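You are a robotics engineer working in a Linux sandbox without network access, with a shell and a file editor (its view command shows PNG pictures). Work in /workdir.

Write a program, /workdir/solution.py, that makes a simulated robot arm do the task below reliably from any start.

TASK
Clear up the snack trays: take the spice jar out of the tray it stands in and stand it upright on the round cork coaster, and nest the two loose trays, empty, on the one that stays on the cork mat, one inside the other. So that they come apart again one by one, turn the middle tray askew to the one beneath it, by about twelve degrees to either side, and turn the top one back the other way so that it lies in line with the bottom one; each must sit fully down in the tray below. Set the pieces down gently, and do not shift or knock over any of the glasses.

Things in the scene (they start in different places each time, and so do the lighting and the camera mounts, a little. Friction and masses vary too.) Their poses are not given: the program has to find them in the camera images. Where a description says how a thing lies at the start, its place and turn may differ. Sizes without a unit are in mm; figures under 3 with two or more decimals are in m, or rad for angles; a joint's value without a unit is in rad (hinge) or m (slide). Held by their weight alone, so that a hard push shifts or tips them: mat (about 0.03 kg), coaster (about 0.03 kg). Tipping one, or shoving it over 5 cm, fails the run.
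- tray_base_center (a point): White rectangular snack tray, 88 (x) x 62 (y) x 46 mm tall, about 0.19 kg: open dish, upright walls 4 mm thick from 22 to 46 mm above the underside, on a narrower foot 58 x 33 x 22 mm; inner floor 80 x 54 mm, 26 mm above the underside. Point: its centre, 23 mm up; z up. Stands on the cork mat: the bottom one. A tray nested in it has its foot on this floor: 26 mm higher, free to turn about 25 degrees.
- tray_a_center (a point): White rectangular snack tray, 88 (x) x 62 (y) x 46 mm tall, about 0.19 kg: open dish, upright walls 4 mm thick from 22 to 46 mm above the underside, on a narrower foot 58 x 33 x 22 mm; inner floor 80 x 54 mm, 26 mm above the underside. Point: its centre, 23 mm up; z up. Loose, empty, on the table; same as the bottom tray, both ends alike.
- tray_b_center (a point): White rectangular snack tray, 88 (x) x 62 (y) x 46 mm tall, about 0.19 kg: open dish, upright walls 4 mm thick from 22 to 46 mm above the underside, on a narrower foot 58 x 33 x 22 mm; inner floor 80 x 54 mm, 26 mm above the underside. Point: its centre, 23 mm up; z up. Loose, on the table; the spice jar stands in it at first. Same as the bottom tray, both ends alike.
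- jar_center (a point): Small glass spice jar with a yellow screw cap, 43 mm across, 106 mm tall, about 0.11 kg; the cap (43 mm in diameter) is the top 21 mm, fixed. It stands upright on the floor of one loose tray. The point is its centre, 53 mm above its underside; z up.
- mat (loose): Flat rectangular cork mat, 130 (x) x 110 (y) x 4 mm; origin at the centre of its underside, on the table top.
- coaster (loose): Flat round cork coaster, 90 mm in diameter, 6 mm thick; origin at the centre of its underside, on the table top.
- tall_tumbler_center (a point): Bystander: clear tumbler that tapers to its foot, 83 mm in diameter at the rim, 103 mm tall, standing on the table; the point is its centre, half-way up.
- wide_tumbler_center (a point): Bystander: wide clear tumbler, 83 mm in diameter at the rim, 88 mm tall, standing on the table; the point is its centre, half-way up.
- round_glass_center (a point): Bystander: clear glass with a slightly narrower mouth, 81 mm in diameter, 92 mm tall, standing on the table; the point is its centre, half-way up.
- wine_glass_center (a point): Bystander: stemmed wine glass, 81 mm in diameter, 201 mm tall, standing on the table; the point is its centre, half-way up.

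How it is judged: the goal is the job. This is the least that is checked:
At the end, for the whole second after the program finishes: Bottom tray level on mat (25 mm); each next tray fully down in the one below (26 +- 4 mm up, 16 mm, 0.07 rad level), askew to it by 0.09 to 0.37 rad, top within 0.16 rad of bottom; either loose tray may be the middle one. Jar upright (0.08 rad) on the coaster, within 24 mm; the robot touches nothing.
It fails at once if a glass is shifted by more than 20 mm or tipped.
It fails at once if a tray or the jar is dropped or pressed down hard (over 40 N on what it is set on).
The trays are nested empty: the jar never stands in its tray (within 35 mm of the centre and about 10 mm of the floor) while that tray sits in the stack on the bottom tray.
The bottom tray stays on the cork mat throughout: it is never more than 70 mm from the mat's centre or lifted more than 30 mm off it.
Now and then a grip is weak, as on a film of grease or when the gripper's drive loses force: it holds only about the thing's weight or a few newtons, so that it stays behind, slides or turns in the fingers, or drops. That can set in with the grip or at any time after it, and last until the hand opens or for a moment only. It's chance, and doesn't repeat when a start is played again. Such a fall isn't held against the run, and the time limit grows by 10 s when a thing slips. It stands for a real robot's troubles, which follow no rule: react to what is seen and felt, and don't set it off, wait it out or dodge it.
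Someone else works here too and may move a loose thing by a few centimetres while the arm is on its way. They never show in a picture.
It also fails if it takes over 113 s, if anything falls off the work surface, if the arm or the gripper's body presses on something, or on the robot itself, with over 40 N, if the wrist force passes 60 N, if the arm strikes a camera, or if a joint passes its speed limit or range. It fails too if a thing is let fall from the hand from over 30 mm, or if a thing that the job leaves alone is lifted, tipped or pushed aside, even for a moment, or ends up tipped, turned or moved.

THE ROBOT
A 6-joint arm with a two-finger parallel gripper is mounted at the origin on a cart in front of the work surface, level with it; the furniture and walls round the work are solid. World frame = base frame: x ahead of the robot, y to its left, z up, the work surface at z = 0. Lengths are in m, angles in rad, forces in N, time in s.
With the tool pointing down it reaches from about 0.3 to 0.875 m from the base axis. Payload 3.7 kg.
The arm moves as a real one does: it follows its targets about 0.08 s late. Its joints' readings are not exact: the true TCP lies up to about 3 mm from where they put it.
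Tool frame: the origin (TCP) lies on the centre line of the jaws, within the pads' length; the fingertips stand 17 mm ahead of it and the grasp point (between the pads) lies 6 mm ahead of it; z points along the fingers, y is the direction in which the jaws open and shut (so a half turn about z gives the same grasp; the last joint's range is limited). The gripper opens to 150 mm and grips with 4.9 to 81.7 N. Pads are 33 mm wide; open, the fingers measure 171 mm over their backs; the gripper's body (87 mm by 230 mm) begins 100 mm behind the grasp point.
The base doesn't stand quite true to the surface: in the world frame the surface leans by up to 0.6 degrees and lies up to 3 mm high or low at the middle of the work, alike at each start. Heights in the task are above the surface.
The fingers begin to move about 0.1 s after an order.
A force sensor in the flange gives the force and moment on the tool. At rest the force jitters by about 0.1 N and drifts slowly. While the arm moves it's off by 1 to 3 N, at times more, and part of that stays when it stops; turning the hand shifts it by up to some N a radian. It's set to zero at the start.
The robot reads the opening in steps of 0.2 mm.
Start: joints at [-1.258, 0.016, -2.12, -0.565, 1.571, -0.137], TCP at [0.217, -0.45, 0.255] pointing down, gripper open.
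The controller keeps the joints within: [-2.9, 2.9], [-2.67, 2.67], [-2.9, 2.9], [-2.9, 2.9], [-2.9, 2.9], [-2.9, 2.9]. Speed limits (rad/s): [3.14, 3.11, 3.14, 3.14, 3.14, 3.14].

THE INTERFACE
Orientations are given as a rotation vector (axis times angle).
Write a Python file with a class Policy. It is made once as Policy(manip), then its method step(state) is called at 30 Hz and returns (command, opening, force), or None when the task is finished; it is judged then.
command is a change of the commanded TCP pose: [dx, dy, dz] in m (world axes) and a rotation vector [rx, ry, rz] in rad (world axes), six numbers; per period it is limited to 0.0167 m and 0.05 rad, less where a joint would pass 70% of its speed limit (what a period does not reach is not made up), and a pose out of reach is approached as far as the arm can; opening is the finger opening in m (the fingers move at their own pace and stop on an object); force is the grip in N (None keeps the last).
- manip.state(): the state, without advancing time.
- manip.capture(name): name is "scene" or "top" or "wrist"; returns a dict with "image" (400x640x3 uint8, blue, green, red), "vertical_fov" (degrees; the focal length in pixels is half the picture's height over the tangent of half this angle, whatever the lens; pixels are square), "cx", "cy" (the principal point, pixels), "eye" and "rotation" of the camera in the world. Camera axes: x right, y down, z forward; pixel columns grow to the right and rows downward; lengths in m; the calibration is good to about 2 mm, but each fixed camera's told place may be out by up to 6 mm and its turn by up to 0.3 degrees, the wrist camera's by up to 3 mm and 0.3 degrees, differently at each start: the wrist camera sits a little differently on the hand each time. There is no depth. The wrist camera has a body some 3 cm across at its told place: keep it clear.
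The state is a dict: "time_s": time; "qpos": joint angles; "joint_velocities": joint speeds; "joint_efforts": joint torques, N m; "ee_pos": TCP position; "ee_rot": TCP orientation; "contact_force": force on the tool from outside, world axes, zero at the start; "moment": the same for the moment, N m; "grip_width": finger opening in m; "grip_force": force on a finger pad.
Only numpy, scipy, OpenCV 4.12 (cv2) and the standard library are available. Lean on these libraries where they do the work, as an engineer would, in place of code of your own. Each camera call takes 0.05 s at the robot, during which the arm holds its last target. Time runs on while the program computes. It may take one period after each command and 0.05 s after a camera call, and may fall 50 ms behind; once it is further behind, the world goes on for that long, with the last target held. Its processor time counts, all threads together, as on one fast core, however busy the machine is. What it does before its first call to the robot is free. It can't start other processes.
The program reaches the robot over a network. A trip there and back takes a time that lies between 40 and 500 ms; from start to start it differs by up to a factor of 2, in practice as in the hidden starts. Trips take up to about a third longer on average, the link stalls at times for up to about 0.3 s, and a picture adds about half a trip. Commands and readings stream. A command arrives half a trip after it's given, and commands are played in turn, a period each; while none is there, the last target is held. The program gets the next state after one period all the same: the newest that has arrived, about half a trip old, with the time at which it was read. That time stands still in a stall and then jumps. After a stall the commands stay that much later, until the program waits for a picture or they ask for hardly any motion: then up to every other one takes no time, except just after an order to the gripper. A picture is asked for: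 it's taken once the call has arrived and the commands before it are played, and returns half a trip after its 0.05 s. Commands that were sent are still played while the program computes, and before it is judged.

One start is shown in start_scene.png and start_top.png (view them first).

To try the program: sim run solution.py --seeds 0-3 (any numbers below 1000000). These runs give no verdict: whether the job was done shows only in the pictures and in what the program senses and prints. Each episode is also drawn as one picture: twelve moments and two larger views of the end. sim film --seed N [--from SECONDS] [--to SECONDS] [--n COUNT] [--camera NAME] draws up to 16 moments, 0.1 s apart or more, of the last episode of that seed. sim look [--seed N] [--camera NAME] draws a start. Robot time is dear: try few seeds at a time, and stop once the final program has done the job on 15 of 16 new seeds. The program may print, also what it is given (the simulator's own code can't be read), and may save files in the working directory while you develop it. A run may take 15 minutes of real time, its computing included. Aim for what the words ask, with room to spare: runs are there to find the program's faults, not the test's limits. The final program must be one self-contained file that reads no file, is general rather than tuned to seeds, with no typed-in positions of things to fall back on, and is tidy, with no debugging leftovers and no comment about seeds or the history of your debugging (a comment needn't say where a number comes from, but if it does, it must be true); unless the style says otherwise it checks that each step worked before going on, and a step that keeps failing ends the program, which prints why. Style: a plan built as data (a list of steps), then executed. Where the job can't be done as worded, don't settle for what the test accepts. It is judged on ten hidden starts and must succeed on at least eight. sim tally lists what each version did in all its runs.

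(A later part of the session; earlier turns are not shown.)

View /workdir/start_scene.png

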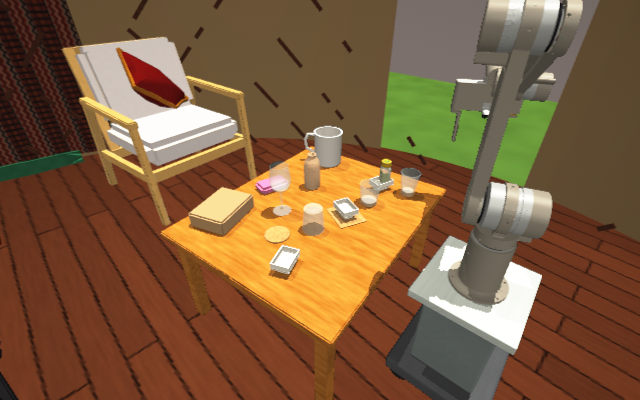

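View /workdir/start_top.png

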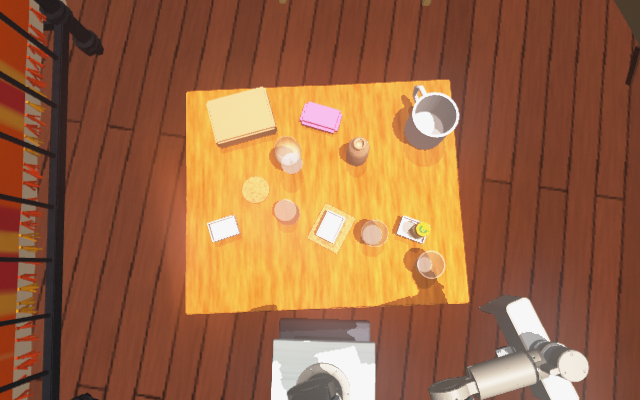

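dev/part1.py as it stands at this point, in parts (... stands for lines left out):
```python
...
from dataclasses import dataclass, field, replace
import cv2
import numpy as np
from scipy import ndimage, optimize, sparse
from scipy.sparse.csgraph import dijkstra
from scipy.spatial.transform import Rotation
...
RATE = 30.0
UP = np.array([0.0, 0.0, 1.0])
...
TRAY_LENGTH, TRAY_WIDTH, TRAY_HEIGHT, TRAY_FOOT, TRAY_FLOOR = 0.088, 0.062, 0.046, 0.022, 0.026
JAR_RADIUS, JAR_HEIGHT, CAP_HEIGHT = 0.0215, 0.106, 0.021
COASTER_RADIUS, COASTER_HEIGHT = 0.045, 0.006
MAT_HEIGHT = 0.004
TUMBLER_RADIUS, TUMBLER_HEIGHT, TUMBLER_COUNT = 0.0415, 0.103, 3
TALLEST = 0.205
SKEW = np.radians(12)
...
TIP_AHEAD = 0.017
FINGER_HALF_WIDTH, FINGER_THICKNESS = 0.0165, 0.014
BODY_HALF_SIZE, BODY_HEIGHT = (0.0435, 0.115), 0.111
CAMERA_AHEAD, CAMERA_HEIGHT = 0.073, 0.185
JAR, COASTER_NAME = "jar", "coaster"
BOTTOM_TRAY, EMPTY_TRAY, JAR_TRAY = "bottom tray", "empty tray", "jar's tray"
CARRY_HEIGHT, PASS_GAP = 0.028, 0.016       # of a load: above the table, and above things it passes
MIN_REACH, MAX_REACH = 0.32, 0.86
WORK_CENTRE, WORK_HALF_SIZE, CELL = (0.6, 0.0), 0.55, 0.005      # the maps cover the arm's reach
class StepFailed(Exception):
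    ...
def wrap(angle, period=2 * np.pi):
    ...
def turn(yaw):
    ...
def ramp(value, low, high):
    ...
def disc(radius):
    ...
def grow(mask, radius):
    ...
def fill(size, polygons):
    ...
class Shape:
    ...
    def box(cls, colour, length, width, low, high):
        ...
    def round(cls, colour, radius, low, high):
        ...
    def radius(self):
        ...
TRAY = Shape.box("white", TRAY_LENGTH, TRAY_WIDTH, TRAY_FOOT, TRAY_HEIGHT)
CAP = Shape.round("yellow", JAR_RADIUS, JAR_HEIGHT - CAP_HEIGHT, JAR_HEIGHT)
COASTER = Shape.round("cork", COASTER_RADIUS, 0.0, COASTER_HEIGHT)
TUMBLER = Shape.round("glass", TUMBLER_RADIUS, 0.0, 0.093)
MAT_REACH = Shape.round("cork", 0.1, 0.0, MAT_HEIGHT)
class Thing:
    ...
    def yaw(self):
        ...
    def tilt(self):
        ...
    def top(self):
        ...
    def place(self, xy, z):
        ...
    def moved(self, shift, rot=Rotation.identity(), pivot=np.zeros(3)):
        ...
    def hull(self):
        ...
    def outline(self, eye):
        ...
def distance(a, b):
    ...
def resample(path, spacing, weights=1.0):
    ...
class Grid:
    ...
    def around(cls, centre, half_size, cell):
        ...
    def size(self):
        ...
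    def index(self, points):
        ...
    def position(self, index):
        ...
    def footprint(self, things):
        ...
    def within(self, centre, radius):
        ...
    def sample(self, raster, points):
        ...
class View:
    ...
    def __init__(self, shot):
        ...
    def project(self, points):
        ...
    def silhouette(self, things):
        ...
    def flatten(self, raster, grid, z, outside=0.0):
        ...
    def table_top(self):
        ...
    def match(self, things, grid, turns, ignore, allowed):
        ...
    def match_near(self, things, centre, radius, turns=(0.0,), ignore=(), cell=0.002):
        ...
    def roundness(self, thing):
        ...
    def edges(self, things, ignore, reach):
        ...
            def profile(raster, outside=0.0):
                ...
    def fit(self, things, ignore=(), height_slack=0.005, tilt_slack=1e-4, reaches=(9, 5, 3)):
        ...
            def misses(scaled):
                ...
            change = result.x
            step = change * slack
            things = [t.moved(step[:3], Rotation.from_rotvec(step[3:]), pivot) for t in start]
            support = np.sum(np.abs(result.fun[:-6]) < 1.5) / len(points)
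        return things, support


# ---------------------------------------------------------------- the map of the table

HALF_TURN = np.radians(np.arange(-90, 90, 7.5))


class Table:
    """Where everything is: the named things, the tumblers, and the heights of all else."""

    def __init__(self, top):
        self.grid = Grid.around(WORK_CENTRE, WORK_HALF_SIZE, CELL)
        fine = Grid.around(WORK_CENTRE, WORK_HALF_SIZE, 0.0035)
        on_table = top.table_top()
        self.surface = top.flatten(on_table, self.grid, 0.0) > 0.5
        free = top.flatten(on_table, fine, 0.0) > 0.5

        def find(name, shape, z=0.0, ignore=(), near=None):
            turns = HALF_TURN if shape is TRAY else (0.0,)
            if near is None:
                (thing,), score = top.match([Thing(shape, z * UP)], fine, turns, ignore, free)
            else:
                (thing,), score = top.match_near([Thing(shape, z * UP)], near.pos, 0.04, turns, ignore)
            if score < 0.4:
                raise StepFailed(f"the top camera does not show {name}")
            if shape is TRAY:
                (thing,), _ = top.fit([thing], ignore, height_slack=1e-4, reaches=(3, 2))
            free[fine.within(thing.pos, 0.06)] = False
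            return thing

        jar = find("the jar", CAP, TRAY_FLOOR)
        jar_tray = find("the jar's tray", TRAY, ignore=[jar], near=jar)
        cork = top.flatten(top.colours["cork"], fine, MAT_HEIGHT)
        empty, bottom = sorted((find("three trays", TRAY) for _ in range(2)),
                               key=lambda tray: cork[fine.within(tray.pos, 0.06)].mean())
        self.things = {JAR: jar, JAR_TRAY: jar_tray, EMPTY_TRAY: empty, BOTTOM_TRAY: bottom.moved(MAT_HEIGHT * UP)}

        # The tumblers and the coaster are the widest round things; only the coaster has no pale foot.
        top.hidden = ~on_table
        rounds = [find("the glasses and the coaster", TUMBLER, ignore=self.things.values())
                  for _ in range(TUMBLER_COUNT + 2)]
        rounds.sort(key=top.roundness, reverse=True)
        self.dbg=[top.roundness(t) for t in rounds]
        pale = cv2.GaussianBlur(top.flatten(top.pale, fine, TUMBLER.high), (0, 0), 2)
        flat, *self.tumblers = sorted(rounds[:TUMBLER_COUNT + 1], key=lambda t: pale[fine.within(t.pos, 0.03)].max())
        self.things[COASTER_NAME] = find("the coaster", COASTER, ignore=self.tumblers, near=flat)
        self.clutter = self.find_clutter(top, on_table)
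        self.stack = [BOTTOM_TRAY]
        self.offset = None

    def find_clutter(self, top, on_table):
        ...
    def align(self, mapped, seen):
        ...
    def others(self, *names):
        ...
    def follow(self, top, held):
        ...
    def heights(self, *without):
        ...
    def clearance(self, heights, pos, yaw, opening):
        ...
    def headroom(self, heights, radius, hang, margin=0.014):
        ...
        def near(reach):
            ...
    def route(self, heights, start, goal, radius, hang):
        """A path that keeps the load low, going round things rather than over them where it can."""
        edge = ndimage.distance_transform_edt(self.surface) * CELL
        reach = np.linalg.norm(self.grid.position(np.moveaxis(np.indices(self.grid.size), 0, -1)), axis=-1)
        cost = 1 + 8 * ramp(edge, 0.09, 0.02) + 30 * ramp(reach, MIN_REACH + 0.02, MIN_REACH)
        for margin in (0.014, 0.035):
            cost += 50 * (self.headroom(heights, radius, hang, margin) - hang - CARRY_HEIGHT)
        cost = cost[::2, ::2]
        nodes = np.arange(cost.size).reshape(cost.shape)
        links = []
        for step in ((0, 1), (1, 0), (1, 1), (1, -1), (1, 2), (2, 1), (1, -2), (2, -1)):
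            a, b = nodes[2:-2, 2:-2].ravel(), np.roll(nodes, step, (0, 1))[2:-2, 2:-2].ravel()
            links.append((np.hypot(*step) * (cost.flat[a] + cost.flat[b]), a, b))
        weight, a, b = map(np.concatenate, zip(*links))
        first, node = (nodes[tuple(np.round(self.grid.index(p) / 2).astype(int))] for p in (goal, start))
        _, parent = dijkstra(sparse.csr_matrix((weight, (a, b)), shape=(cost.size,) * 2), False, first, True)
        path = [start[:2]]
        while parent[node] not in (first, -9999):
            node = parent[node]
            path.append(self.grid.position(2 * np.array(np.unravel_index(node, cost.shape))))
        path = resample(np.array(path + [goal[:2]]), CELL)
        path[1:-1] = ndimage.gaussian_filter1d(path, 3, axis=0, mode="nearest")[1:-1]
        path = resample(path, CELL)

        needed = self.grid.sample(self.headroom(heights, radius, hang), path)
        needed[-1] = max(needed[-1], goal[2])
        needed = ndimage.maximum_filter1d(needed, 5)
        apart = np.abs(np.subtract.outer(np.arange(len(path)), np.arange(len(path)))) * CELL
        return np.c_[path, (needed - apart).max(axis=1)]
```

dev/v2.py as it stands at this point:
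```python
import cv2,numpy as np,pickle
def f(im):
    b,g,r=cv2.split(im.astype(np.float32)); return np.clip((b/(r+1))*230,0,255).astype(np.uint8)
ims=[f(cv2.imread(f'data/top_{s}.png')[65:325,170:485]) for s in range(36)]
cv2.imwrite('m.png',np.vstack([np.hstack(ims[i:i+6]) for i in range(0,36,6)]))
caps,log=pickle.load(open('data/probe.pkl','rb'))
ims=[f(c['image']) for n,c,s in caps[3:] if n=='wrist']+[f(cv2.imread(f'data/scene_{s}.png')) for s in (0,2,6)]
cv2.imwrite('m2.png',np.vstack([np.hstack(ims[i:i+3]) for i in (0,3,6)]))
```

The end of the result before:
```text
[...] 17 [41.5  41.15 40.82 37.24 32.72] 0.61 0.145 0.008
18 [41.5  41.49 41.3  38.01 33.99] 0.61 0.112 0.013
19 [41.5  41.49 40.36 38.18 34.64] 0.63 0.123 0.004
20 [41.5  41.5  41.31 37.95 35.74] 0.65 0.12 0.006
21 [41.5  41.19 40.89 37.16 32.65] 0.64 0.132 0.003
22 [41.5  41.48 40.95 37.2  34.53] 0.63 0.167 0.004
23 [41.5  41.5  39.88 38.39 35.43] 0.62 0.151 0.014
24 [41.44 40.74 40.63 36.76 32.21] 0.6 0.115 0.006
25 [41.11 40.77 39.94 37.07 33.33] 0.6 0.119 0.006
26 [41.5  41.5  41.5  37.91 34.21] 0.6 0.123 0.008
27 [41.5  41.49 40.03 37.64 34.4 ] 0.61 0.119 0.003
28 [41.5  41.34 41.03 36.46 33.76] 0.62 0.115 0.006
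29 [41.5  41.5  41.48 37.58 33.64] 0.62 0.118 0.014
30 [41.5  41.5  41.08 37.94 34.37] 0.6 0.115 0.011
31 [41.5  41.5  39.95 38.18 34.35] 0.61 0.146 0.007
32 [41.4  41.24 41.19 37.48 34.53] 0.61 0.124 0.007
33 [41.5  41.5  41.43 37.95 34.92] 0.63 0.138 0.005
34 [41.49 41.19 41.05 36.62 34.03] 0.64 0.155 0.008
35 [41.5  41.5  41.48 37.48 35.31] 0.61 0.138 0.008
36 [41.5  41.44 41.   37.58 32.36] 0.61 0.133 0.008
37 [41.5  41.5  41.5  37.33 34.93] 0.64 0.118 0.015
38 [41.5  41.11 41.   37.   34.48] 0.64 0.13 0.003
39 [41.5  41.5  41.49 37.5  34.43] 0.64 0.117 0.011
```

```bash
cd /workdir; sed -i '/self.dbg/d' dev/part1.py; cat > dev/part2.py <<'E'


# ---------------------------------------------------------------- the arm

POINTING_DOWN = Rotation.from_rotvec([np.pi, 0, 0])
TRAVEL_SPEED, CARRY_SPEED, LIFT_SPEED, TURN_SPEED = 0.4, 0.22, 0.14, 1.2
WRIST_RANGE = 2.3
HOLD_FORCE, SET_DOWN_FORCE, TOUCH_FORCE = 25.0, 10.0, 4.0


class Dropped(StepFailed):
    """The load has left the fingers."""


class Arm:
    """Motion primitives. Each is a generator that yields one command per period."""

    def __init__(self, manip):
        self.manip = manip
        self.state = manip.state()
        self.opening, self.force = self.state["grip_width"], HOLD_FORCE
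        self.held_width = None
        self.yaw = 0.0
        self.take_pose()

    def take_pose(self):
        """Count further moves from where the arm now rests."""
        self.pos = np.array(self.state["ee_pos"])
        self.rot = Rotation.from_rotvec(self.state["ee_rot"])
        ahead = self.rot.apply([1, 0, 0])
        self.yaw += wrap(np.arctan2(ahead[1], ahead[0]) - self.yaw)

    def command(self, pos, yaw):
        if self.held_width is not None and self.state["grip_width"] < self.held_width - 0.008:
            raise Dropped("it slipped out of the fingers")
        rot = turn(yaw) * POINTING_DOWN
        change = np.r_[pos - self.pos, (rot * self.rot.inv()).as_rotvec()]
        self.pos, self.rot, self.yaw = np.array(pos), rot, yaw
        yield change

    def wait(self, periods):
        for _ in range(periods):
            yield from self.command(self.pos, self.yaw)

    def follow(self, points, speed, yaw=None):
        """Pass smoothly through the points, turning evenly to the yaw."""
        path = np.vstack([self.pos, points])
        along = np.r_[0, np.cumsum(np.linalg.norm(np.diff(path, axis=0), axis=1) + 1e-9)]
        yaws = np.interp(along, along[[0, -1]], [self.yaw, self.yaw if yaw is None else yaw])
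        poses = resample(np.c_[path, yaws], 1 / RATE, 1 / np.array([speed, speed, speed, TURN_SPEED]))
        window = np.hanning(13)[1:-1]
        poses = np.pad(poses, ((5, 5), (0, 0)), mode="edge")
        for pose in ndimage.convolve1d(poses, window / window.sum(), axis=0, mode="nearest")[1:]:
            yield from self.command(pose[:3], pose[3])

    def rise(self, z, speed=LIFT_SPEED):
        if z > self.pos[2] + 0.001:
            yield from self.follow([np.r_[self.pos[:2], z]], speed)

    def feel_down(self, z, slow_below=-np.inf, lead=0.008):
        """Go down to z, or until something is felt; returns whether it was.

        The target never leads the last reading by much, which bounds the push however late that is.
        """
        readings, felt = [], 0
        for _ in range(4):
            yield from self.wait(1)
            readings.append(self.state["contact_force"][2])
        deadline = self.state["time_s"] + 6
        while self.state["ee_pos"][2] > z + 0.001 and self.state["time_s"] < deadline:
            push = self.state["contact_force"][2] - np.median(readings)
            felt = felt + 1 if push > TOUCH_FORCE else 0
            if felt >= 2 or push > 2 * TOUCH_FORCE:
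                return True
            if not felt:
                readings.append(self.state["contact_force"][2])
            allowed = 0.003 if self.pos[2] < slow_below else lead
            target = max(z, self.pos[2] - allowed / 8, self.state["ee_pos"][2] - allowed)
            yield from self.command(np.r_[self.pos[:2], min(target, self.pos[2])], self.yaw)
        return False

    def open(self, opening):
        self.held_width, self.opening, self.force = None, opening, HOLD_FORCE
        for _ in range(60):
            if abs(self.state["grip_width"] - opening) < 0.003:
                return
            yield from self.wait(1)
        raise StepFailed("the fingers do not open")

    def close(self):
        """Shut the fingers until they come to rest; returns the width they hold."""
        start, self.opening, self.force = self.state["grip_width"], 0.0, HOLD_FORCE
        widths = {}
        for _ in range(75):
            yield from self.wait(1)
            widths[self.state["time_s"]] = self.state["grip_width"]
            recent = list(widths.values())[-5:]
            if len(recent) == 5 and recent[0] < start - 0.002 and np.ptp(recent) < 0.0005:
                break
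        return self.state["grip_width"]

    def look(self):
        """A wrist picture taken at rest, with the hand masked out."""
        yield from self.wait(5)
        view = View(self.manip.capture("wrist"))
        self.state = self.manip.state()
        self.take_pose()

        def part(half_x, y_range, heights):
            corners = [(x, y, TIP_AHEAD - h) for x in (-half_x, half_x) for y in y_range for h in heights]
            return view.project(self.pos + self.rot.apply(corners))

        inner = self.state["grip_width"] / 2
        parts = [part(FINGER_HALF_WIDTH, side * np.array([inner, inner + FINGER_THICKNESS]), (0, BODY_HEIGHT))
                 for side in (1, -1)]
        parts.append(part(BODY_HALF_SIZE[0], (-0.115, 0.115), (BODY_HEIGHT - 0.004, BODY_HEIGHT + 0.03)))
        view.hidden = grow(fill(view.size, parts), 7)
        return view

    def to_hand(self, thing):
        return thing.moved(-self.pos).moved(0, turn(-self.yaw))

    def to_world(self, thing):
        return thing.moved(self.pos, turn(self.yaw))


def yaw_choices(pos, yaw, period):
    """The hand yaws equal to this one, up to the period, that the last joint allows at pos."""
    straight = np.arctan2(pos[1], pos[0]) - 0.15
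    count = int(np.pi / period) + 1
    choices = straight + wrap(yaw - straight, period) + period * np.arange(-count, count + 1)
    return choices[np.abs(choices - straight) < WRIST_RANGE]


# ---------------------------------------------------------------- the job

@dataclass(frozen=True)
class Handling:
    """How one kind of thing is gripped, and how its destination is looked at."""
    grip_height: float      # of the TCP above the thing's underside
    radius: float           # swept by thing and fingers as the hand turns
    grips: tuple            # (hand yaw relative to the thing, width, cost) of each way to grip it
    symmetry: float
    view_back: float        # how far short of the destination the hand stops to see past its load
    view_above: float


HANDLING = {
    TRAY: Handling(0.028 + TIP_AHEAD, 0.055, ((0.0, TRAY_WIDTH, 0.0), (np.pi / 2, TRAY_LENGTH, 0.01)),
                   np.pi, 0.086, 0.036),
    CAP: Handling(0.04 + TIP_AHEAD, 0.04, ((0.0, 2 * JAR_RADIUS, 0.0),), np.radians(15), 0.04, 0.024),
}
GRIP_PLAY, RELEASE_PLAY = 0.024, 0.016
ENOUGH_CLEARANCE = 0.03
LOOK_HEIGHT = 0.15
TRIES = 5


@dataclass(frozen=True)
class Step:
    """Set one thing on another; a tray is turned by one of `turns` from the bottom tray."""
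    thing: str
    onto: str
    turns: tuple = ()


def make_plan():
    return [Step(JAR, COASTER_NAME),
            Step(EMPTY_TRAY, BOTTOM_TRAY, (SKEW, -SKEW)),
            Step(JAR_TRAY, EMPTY_TRAY, (0.0,))]


class Policy:
    def __init__(self, manip):
        self.manip = manip
        self.arm = Arm(manip)
        self.table = None
        self.load = None        # the held thing, in the hand's level frame
        self.commands = self.run()

    def step(self, state):
        self.arm.state = state
        command = next(self.commands, None)
        return None if command is None else (command, self.arm.opening, self.arm.force)

    def say(self, text):
        print(f"{self.arm.state['time_s']:5.1f} s  {text}")

    def run(self):
        try:
            self.table = Table(View(self.manip.capture("top")))
            for step in make_plan():
                yield from self.execute(step)
            self.say("done")
        except StepFailed as error:
            self.say(f"gave up: {error}")

    def execute(self, step):
        title = f"{step.thing} onto {step.onto}"
        for _ in range(TRIES):
            try:
                yield from self.pick(step)
                yield from self.place(step)
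                report = yield from self.check(step)
                self.say(f"{title}: {report}")
                return
            except StepFailed as error:
                self.say(f"{title}: {error}")
                yield from self.recover(step)
        raise StepFailed(f"{title} failed {TRIES} times")

    # -- seeing

    def locate(self, view, names, radius, levels=None, turns=None, ignore=()):
        """Find the named things, as one rigid group, near where they were; returns how far they moved."""
        things = [self.table.things[name] for name in names]
        lead = things[-1]
        if turns is None:
            turns = HALF_TURN if lead.shape is TRAY else (0.0,)
        ignore = [*ignore, *(t for t in self.table.others(*names) if t.shape in (lead.shape, TUMBLER)
                             or t.top[2] > lead.top[2])]
        found, support = view.find(things, radius, levels or [lead.pos[2]], turns, ignore)
        if support < 0.6:
            raise StepFailed(f"the {names[-1]} is not where it was expected")
        self.table.align(lead, found[-1])
        self.table.things.update(zip(names, found))
        return distance(found[-1].pos, lead.pos)

    def see_load(self, view, step):
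        """Measure how the load lies in the fingers; returns it in the world."""
        expected = self.arm.to_world(self.load)
        slides = (0.0, 0.008) if expected.shape is TRAY else (0.0, 0.01, 0.02, 0.03, 0.04)
        behind = [t for t in self.table.others(step.thing) if t.shape is expected.shape]
        (found,), support = view.find([expected], 0.02, expected.pos[2] - np.array(slides), (0.0,), behind)
        if support < 0.5:
            raise StepFailed("it does not lie in the fingers as it was gripped")
        self.load = self.arm.to_hand(found)
        self.table.things[step.thing] = found
        return found

    # -- choosing

    def seat(self, step):
        """Where the underside of the thing is to rest."""
        base = self.table.things[step.onto]
        return base.pos + (TRAY_FLOOR if base.shape is TRAY else COASTER_HEIGHT) * UP

    def best_release(self, step, heights, grip_turn, width, from_yaw):
        """The hand yaw to set the thing down with, the thing's turn from the bottom tray, and their merit."""
        handling = HANDLING[self.table.things[step.thing].shape]
        pos = self.seat(step) + handling.grip_height * UP
        headroom = self.table.headroom(heights, handling.radius, handling.grip_height)
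        options = []
        for skew in step.turns or (0.0,):
            for yaw in yaw_choices(pos, self.table.things[BOTTOM_TRAY].yaw + skew + grip_turn, handling.symmetry):
                gap = self.table.clearance(heights, pos, yaw, width + RELEASE_PLAY)
                stop = pos - turn(yaw).apply([handling.view_back, 0, 0])
                climb = self.table.grid.sample(headroom, [stop])[0] - handling.grip_height
                unsafe = ramp(self.table.grid.sample(self.table.inland, [stop])[0], 0.06, 0.0)
                merit = min(gap, ENOUGH_CLEARANCE) - 0.05 * climb - 0.01 * unsafe - 0.001 * abs(yaw - from_yaw)
                options.append((merit, yaw, skew))
        return max(options)

    def best_grip(self, step):
        """The hand yaw and width that leave most room, both here and at the destination."""
        thing = self.table.things[step.thing]
        handling = HANDLING[thing.shape]
        heights = self.table.heights(step.thing, *self.table.stack)
        pos = thing.pos + handling.grip_height * UP
        options = []
        for grip_turn, width, cost in handling.grips:
            there = self.best_release(step, heights, grip_turn, width, self.arm.yaw)[0] if step.turns else 0
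            for yaw in yaw_choices(pos, thing.yaw + grip_turn, handling.symmetry):
                gap = self.table.clearance(heights, pos, yaw, width + GRIP_PLAY)
                merit = min(gap, ENOUGH_CLEARANCE) + there - cost - 0.001 * abs(yaw - self.arm.yaw)
                options.append((merit, yaw, width, gap))
        return max(options)[1:]

    # -- doing

    def travel(self, goal, yaw):
        """Take the empty hand to the goal, passing over everything."""
        arm, table = self.arm, self.table
        headroom = table.headroom(table.heights(), arm.opening / 2 + 0.02, TIP_AHEAD + 0.01)
        line = np.linspace(arm.pos, goal, 100)
        needed = table.grid.sample(headroom, line)
        goal = np.r_[goal[:2], max(goal[2], needed[-1])]
        z = max(needed.max(), goal[2])
        yield from arm.rise(max(needed[:10].max(), LOOK_HEIGHT), TRAVEL_SPEED)
        points = [np.r_[arm.pos[:2], max(z, arm.pos[2])], np.r_[goal[:2], z], goal]
        yield from arm.follow(points, TRAVEL_SPEED, yaw)

    def pick(self, step):
        arm, table, name = self.arm, self.table, step.thing
        shape = table.things[name].shape
        yaw, width, _ = self.best_grip(step)
        arm.opening = width + GRIP_PLAY
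        yield from self.travel(table.things[name].top + 0.1 * UP, yaw)
        view = yield from arm.look()
        self.locate(view, [name], 0.08)

        # Look again from just above it, in case it was moved meanwhile.
        for _ in range(3):
            thing = table.things[name]
            yaw, width, gap = self.best_grip(step)
            if gap < 0.002:
                raise StepFailed("there is no room for the hand")
            arm.opening = width + GRIP_PLAY
            above = thing.top + (TIP_AHEAD + 0.014) * UP
            if distance(above, arm.pos) > 0.015 or abs(yaw - arm.yaw) > 0.15:
                yield from self.travel(thing.top + 0.1 * UP, yaw)
            yield from arm.follow([np.r_[above[:2], arm.pos[2] - 0.03], above], 0.25, yaw)
            view = yield from arm.look()
            shift = self.locate(view, [name], 0.06)
            swing = wrap(table.things[name].yaw - thing.yaw, np.pi)
            if shift < 0.006 and abs(swing) < 0.1:
                break
            self.say(f"the {name} has been moved")
        else:
            raise StepFailed("it does not stay put")

        thing = table.things[name]
        yield from arm.open(width + GRIP_PLAY)
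        yield from arm.follow([np.r_[thing.pos[:2], arm.pos[2] - 0.004]], LIFT_SPEED, yaw + swing)
        if (yield from arm.feel_down(thing.pos[2] + HANDLING[shape].grip_height, lead=0.02)):
            raise StepFailed("the fingers met something on the way down")
        held = yield from arm.close()
        if not width - 0.005 < held < width + 0.008:
            raise StepFailed(f"the fingers closed to {1000 * held:.0f} mm")
        arm.held_width = held
        self.load = arm.to_hand(thing)

    def carry(self, step, goal, yaw):
        arm, table = self.arm, self.table
        radius = HANDLING[self.load.shape].radius + max(arm.held_width - TRAY_WIDTH, 0) / 4
        path = table.route(table.heights(step.thing), arm.pos, goal, radius, -self.load.pos[2])
        yield from arm.rise(path[0, 2])
        yield from arm.follow(path, CARRY_SPEED, yaw)

    def place(self, step):
        arm, table = self.arm, self.table
        handling = HANDLING[self.load.shape]
        bases = table.stack if step.turns else [step.onto]
        table.follow(View(self.manip.capture("top")), step.thing)

        for _ in range(3):
            # Stop short of the destination, where the camera sees it past the load.
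            _, yaw, skew = self.best_release(step, table.heights(step.thing, *bases), -self.load.yaw,
                                             arm.held_width, arm.yaw)
            stop = table.things[step.onto].top + (handling.view_above - self.load.pos[2]) * UP
            yield from self.carry(step, stop - turn(yaw).apply([handling.view_back, 0, 0]), yaw)
            view = yield from arm.look()
            self.see_load(view, step)
            if self.locate(view, bases, 0.07) > 0.02:
                self.say(f"the {step.onto} has been moved")
                continue

            if step.turns:
                yaw += wrap(table.things[BOTTOM_TRAY].yaw + skew - self.load.yaw - yaw, np.pi)
            seated = self.seat(step) - turn(yaw).apply(self.load.pos)
            above = np.r_[seated[:2], table.things[step.onto].top[2] + 0.014 - self.load.pos[2]]
            yield from arm.follow([np.r_[above[:2], max(arm.pos[2] - 0.015, above[2])], above], CARRY_SPEED, yaw)
            arm.force = SET_DOWN_FORCE
            view = yield from arm.look()
            self.see_load(view, step)
            seated[2] = self.seat(step)[2] - self.load.pos[2]
            felt = yield from arm.feel_down(seated[2] - 0.008, slow_below=seated[2] + 0.006)
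            high = arm.state["ee_pos"][2] - seated[2]
            self.say(f"felt {felt} high {high*1000:.1f}")
            if high < 0.01:
                break
            self.say(f"the {step.thing} touched down {1000 * high:.0f} mm too high")
            arm.force = HOLD_FORCE
        else:
            raise StepFailed(f"it does not go down on the {step.onto}")

        placed = arm.to_world(self.load)
        table.things[step.thing] = placed.moved((self.seat(step)[2] - placed.pos[2]) * UP)
        self.load = None
        yield from arm.open(arm.held_width + RELEASE_PLAY)

    def check(self, step):
        """Look at the thing where it was set down; returns what was measured."""
        arm, table = self.arm, self.table
        thing = table.things[step.thing]
        yield from arm.rise(max(thing.top[2] + 0.07, LOOK_HEIGHT), 0.25)
        view = yield from arm.look()
        bases = [table.things[name] for name in table.stack] if step.turns else []
        (thing,), support = view.fit([thing], bases, height_slack=0.01)
        if support < 0.6:
            raise StepFailed("it does not lie as it was set down")
        table.things[step.thing] = thing
        off, high = distance(thing.pos, self.seat(step)), thing.pos[2] - self.seat(step)[2]
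        report = f"{1000 * off:.1f} mm off centre, {1000 * high:+.1f} mm in height"
        good = off < 0.012 and abs(high) < 0.01
        if step.turns:
            skew = wrap(thing.yaw - table.things[BOTTOM_TRAY].yaw, np.pi)
            report += f", {np.degrees(skew):+.1f} degrees to the bottom tray"
            good = good and min(abs(skew - wanted) for wanted in step.turns) < 0.06
        if not good:
            raise StepFailed(report)
        if step.turns:
            table.stack.append(step.thing)
        return report

    def recover(self, step):
        arm, table = self.arm, self.table
        if self.load is not None:
            thing = arm.to_world(self.load)
            table.things[step.thing] = replace(thing, pos=np.r_[arm.state["ee_pos"][:2], 0.0])
            self.load = None
        yield from arm.open(0.09)
        yield from arm.rise(LOOK_HEIGHT)
E
python3 - <<'E'
s=open('/workdir/dev/part1.py').read()
s=s.replace('''

# ---------------------------------------------------------------- the map''','''
    def find(self, things, radius, levels, turns, ignore):
        """Match a group within the radius, at each level its top thing may stand on, then fit the best."""
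        lead = things[-1]
        matches = [self.match_near([t.moved((z - lead.pos[2]) * UP) for t in things], lead.pos, radius, turns, ignore)
                   for z in levels]
        found, score = max(matches, key=lambda match: match[1])
        return self.fit(found, ignore) if score > 0.3 else (things, 0.0)


# ---------------------------------------------------------------- the map''')
s=s.replace('''        edge = ndimage.distance_transform_edt(self.surface) * CELL
''','').replace('ramp(edge,','ramp(self.inland,').replace('''        free = top.flatten(on_table, fine''','''        self.inland = ndimage.distance_transform_edt(self.surface) * CELL      # distance to the table's edge
        free = top.flatten(on_table, fine''')
open('/workdir/dev/part1.py','w').write(s)
E
cat dev/part1.py dev/part2.py > solution.py
cat > dev/tail.py <<'E'


import pickle as _pk, time as _tm, os as _os
_L = dict(states=[], shots=[], finds=[])
_step, _init, _fit, _vinit = Policy.step, Policy.__init__, View.fit, View.__init__
def _vi(self, shot):
    _vinit(self, shot); self.idx = len(_L['shots']); _L['shots'].append(dict(shot, t=_L['states'][-1][0]['time_s'] if _L['states'] else 0))
View.__init__ = _vi
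def _f(self, things, ignore=(), *a, **k):
    r = _fit(self, things, ignore, *a, **k)
    t = r[0][-1]
    _L['shots'][self.idx]['hidden'] = np.packbits(self.hidden)
    _L['finds'].append((self.idx, [self.project(x.outline(self.eye)[0]) for x in r[0]], r[1]))
    if self.eye[2] < 1 and VERB: print(f"      #{self.idx} {t.shape.colour} {np.round(t.pos*1000,1)} yaw {np.degrees(t.yaw):.1f} tilt {np.degrees(t.tilt):.1f} sup {r[1]:.2f}")
    return r
View.fit = _f
VERB = True
def _s(self, state):
    r = None
    try:
        r = _step(self, state)
    finally:
        _L['states'].append((state, self.arm.pos.copy(), self.arm.opening, self.arm.force))
        if r is None:
            n = f"data/log_{int(_tm.time()*1000)%10**8}.pkl"; _pk.dump(_L, open(n, 'wb')); print(n)
    return r
Policy.step = _s
E
cat > dev/go.sh <<'E'
cd /workdir; cat solution.py dev/tail.py > dev/dbg.py; sim run dev/dbg.py --seeds $1
E
cat > dev/show.py <<'E'
import sys,pickle,cv2,numpy as np
L=pickle.load(open(sys.argv[1],'rb')); sel=[int(a) for a in sys.argv[2:]] or [i for i,s in enumerate(L['shots']) if s['eye'][2]<1]
ims=[]
for i in sel:
    s=L['shots'][i]; im=s['image'].copy()
    if 'hidden' in s:
        h=np.unpackbits(s['hidden']).reshape(400,640); cv2.drawContours(im,cv2.findContours(h,cv2.RETR_LIST,cv2.CHAIN_APPROX_NONE)[0],-1,(255,128,0),1)
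    for k,os,sup in L['finds']:
        if k==i:
            for o in os:
                for p in o[::2]: cv2.circle(im,tuple(np.round(p*8).astype(int)),8,(0,0,255),-1,cv2.LINE_AA,3)
    cv2.putText(im,f"{i} t={s['t']:.1f}",(110,20),0,.6,(255,255,255),2); ims.append(im[:360,100:540] if len(sel)>6 else im)
n=4 if len(sel)>6 else 3
while len(ims)%n: ims.append(ims[0]*0)
cv2.imwrite('m.png',np.vstack([np.hstack(ims[i:i+n]) for i in range(0,len(ims),n)]))
E
cat > dev/tr.py <<'E'
import sys,pickle,numpy as np
np.set_printoptions(precision=1,suppress=True,linewidth=200)
L=pickle.load(open(sys.argv[1],'rb')); a,b=map(float,sys.argv[2:4]); k=int(sys.argv[4]) if len(sys.argv)>4 else 1
for s,p,o,f in [x for x in L['states'] if a<=x[0]['time_s']<=b][::k]:
    print(f"{s['time_s']:.2f}",s['ee_pos']*1000,f"cmdz {p[2]*1000:.1f}",s['contact_force'],(s['moment']*10),f"w {s['grip_width']*1000:.1f} gf {s['grip_force']:.1f} / {o*1000:.0f} {f}")
E
bash dev/go.sh 0
```

```text
seed 0: ran (10.02 s, 0.62 s of it while the program computed)
  peaks (forces smoothed over 0.04 s; joint_speed as a share of its limit): {'wrist_N': 2.11, 'joint_speed': 0.36}
  printed:
          #1 yellow [ 509.8 -402.1   -2.5] yaw 0.0 tilt 0.0 sup 1.00
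      2.4 s  jar onto coaster: there is no room for the hand
          #2 yellow [ 509.4 -404.1    1.3] yaw 0.0 tilt 0.0 sup 1.00
      3.8 s  jar onto coaster: there is no room for the hand
          #3 yellow [ 512.9 -400.4    0.8] yaw 0.0 tilt 0.0 sup 1.00
      5.7 s  jar onto coaster: there is no room for the hand
          #4 yellow [ 512.8 -400.7    1. ] yaw -0.0 tilt 0.0 sup 1.00
      7.0 s  jar onto coaster: there is no room for the hand
          #5 yellow [ 5.127e+02 -4.006e+02  3.000e-01] yaw -0.0 tilt 0.0 sup 1.00
      8.2 s  jar onto coaster: there is no room for the hand
      8.6 s  gave up: jar onto coaster failed 5 times
    data/log_17661940.pkl
seed 0 drawn, picture: /workdir/pics/film_2_0.png
1 run
```

```bash
cd /workdir; python3 dev/show.py data/log_17661940.pkl 0 1 2 3
```

View /workdir/m.png

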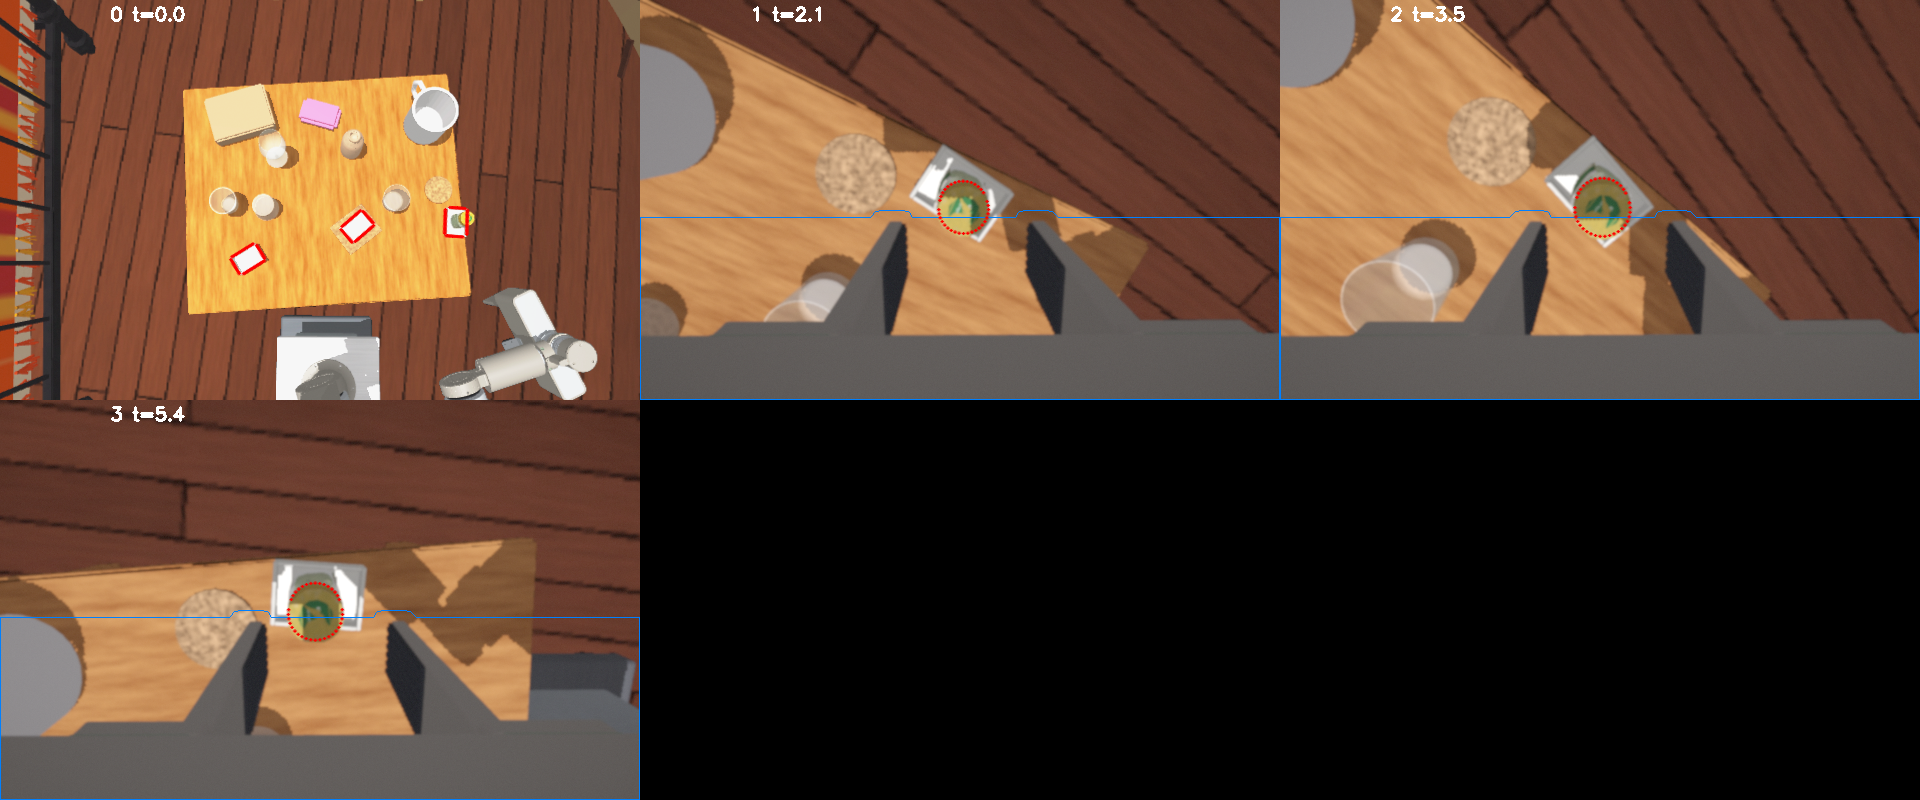

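```bash
cd /workdir; python3 - <<'E'
s=open('solution.py').read()
i=s.index("        def part(half_x"); j=s.index("    def to_hand")
s=s[:i]+'''        def part(y_range, heights):
            corners = [(x, y, TIP_AHEAD - h) for x in (-0.015, 0.013) for y in y_range for h in heights]
            return view.project(self.pos + self.rot.apply(corners))

        finger = self.state["grip_width"] / 2 + np.array([0, FINGER_THICKNESS])
        rail = part((-BODY_HALF_SIZE[1], BODY_HALF_SIZE[1]), (0.102, 0.14))
        view.hidden = grow(fill(view.size, [part(finger, (0, 0.102)), part(-finger, (0, 0.102)), rail]), 7)
        return view

'''+s[j:]
open('solution.py','w').write(s)
E
cat > dev/t2.py <<'E'
import sys,pickle; sys.path.insert(0,'.')
from solution import *
L=pickle.load(open('data/log_17661940.pkl','rb')); caps,_=pickle.load(open('data/probe.pkl','rb'))
ims=[]
for s in L['shots'][1:4]+[caps[3][1],caps[4][1]]:
    v=View(s); (t,),_=v.find([Thing(CAP,np.array([.51,-.4,.026]))],.05,[.026],(0,),[])
    (t,),sup=v.fit([t],height_slack=.05); (tr,),s2=v.find([Thing(TRAY,np.array([.51,-.4,0]))],.05,[0],HALF_TURN,[t.moved(0.02*UP)]); (c,),s3=v.find([Thing(COASTER,np.array([.61,-.35,0]))],.05,[0],(0,),[])
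    print(t.pos,sup,tr.pos,s2,c.pos,s3)
    u=v.project(t.top).astype(int); im=np.hstack([s['image'],cv2.merge([(v.colours['yellow']*255).astype(np.uint8)]*3)]); 
    a=[cv2.resize(im[u[1]-60:u[1]+60,u[0]-60+k:u[0]+60+k],None,fx=3,fy=3,interpolation=cv2.INTER_CUBIC) for k in (0,640)]
    for p in v.project(t.outline(v.eye)[0]): cv2.circle(a[0],tuple(((p-u+60.5)*3).astype(int)),1,(0,0,255))
    ims.append(np.vstack(a))
cv2.imwrite('m.png',np.hstack(ims))
for k in (3,4,7,8):
    v=View(caps[k][1]); (t,),s=v.find([Thing(TRAY,np.array([.5,-.07,.004]))],.05,[.004],HALF_TURN,[]); print(t.pos,np.degrees(t.yaw),s)
E
python3 dev/t2.py
```

View /workdir/m.png

```text
[ 0.51085328 -0.40327439  0.00867885] 0.9583333333333334 [ 0.51072634 -0.40252547  0.0020865 ] 1.0 [ 0.61868799 -0.35708433  0.00071373] 1.0
[ 0.51017885 -0.40460459  0.00885918] 0.9722222222222222 [ 0.51042667 -0.40284205  0.00123953] 1.0 [ 6.18699120e-01 -3.57359266e-01 -2.67299991e-04] 1.0
[ 0.51289769 -0.40160192  0.0089685 ] 1.0 [ 0.51030805 -0.40152382  0.00095341] 1.0 [ 0.61989233 -0.35561407 -0.00153661] 0.7222222222222222
[ 0.51394598 -0.41123941  0.01628041] 1.0 [ 0.51142156 -0.40077076  0.00350341] 1.0 [ 0.62008788 -0.35868597 -0.00188486] 1.0
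[ 0.51253135 -0.41300499  0.01497093] 1.0 [ 0.51200487 -0.40168039  0.00240192] 1.0 [ 0.61986619 -0.35908107 -0.00260884] 1.0
[ 0.49339027 -0.09033716  0.00819532] -48.685432726602514 1.0
[ 0.49377062 -0.09091899  0.00763687] -48.752003496089436 1.0
[ 0.49451339 -0.08917801  0.0048752 ] -48.5623753638237 0.8731343283582089
[ 0.49408206 -0.08964605  0.00440767] -48.5963531216376 0.7985074626865671
```

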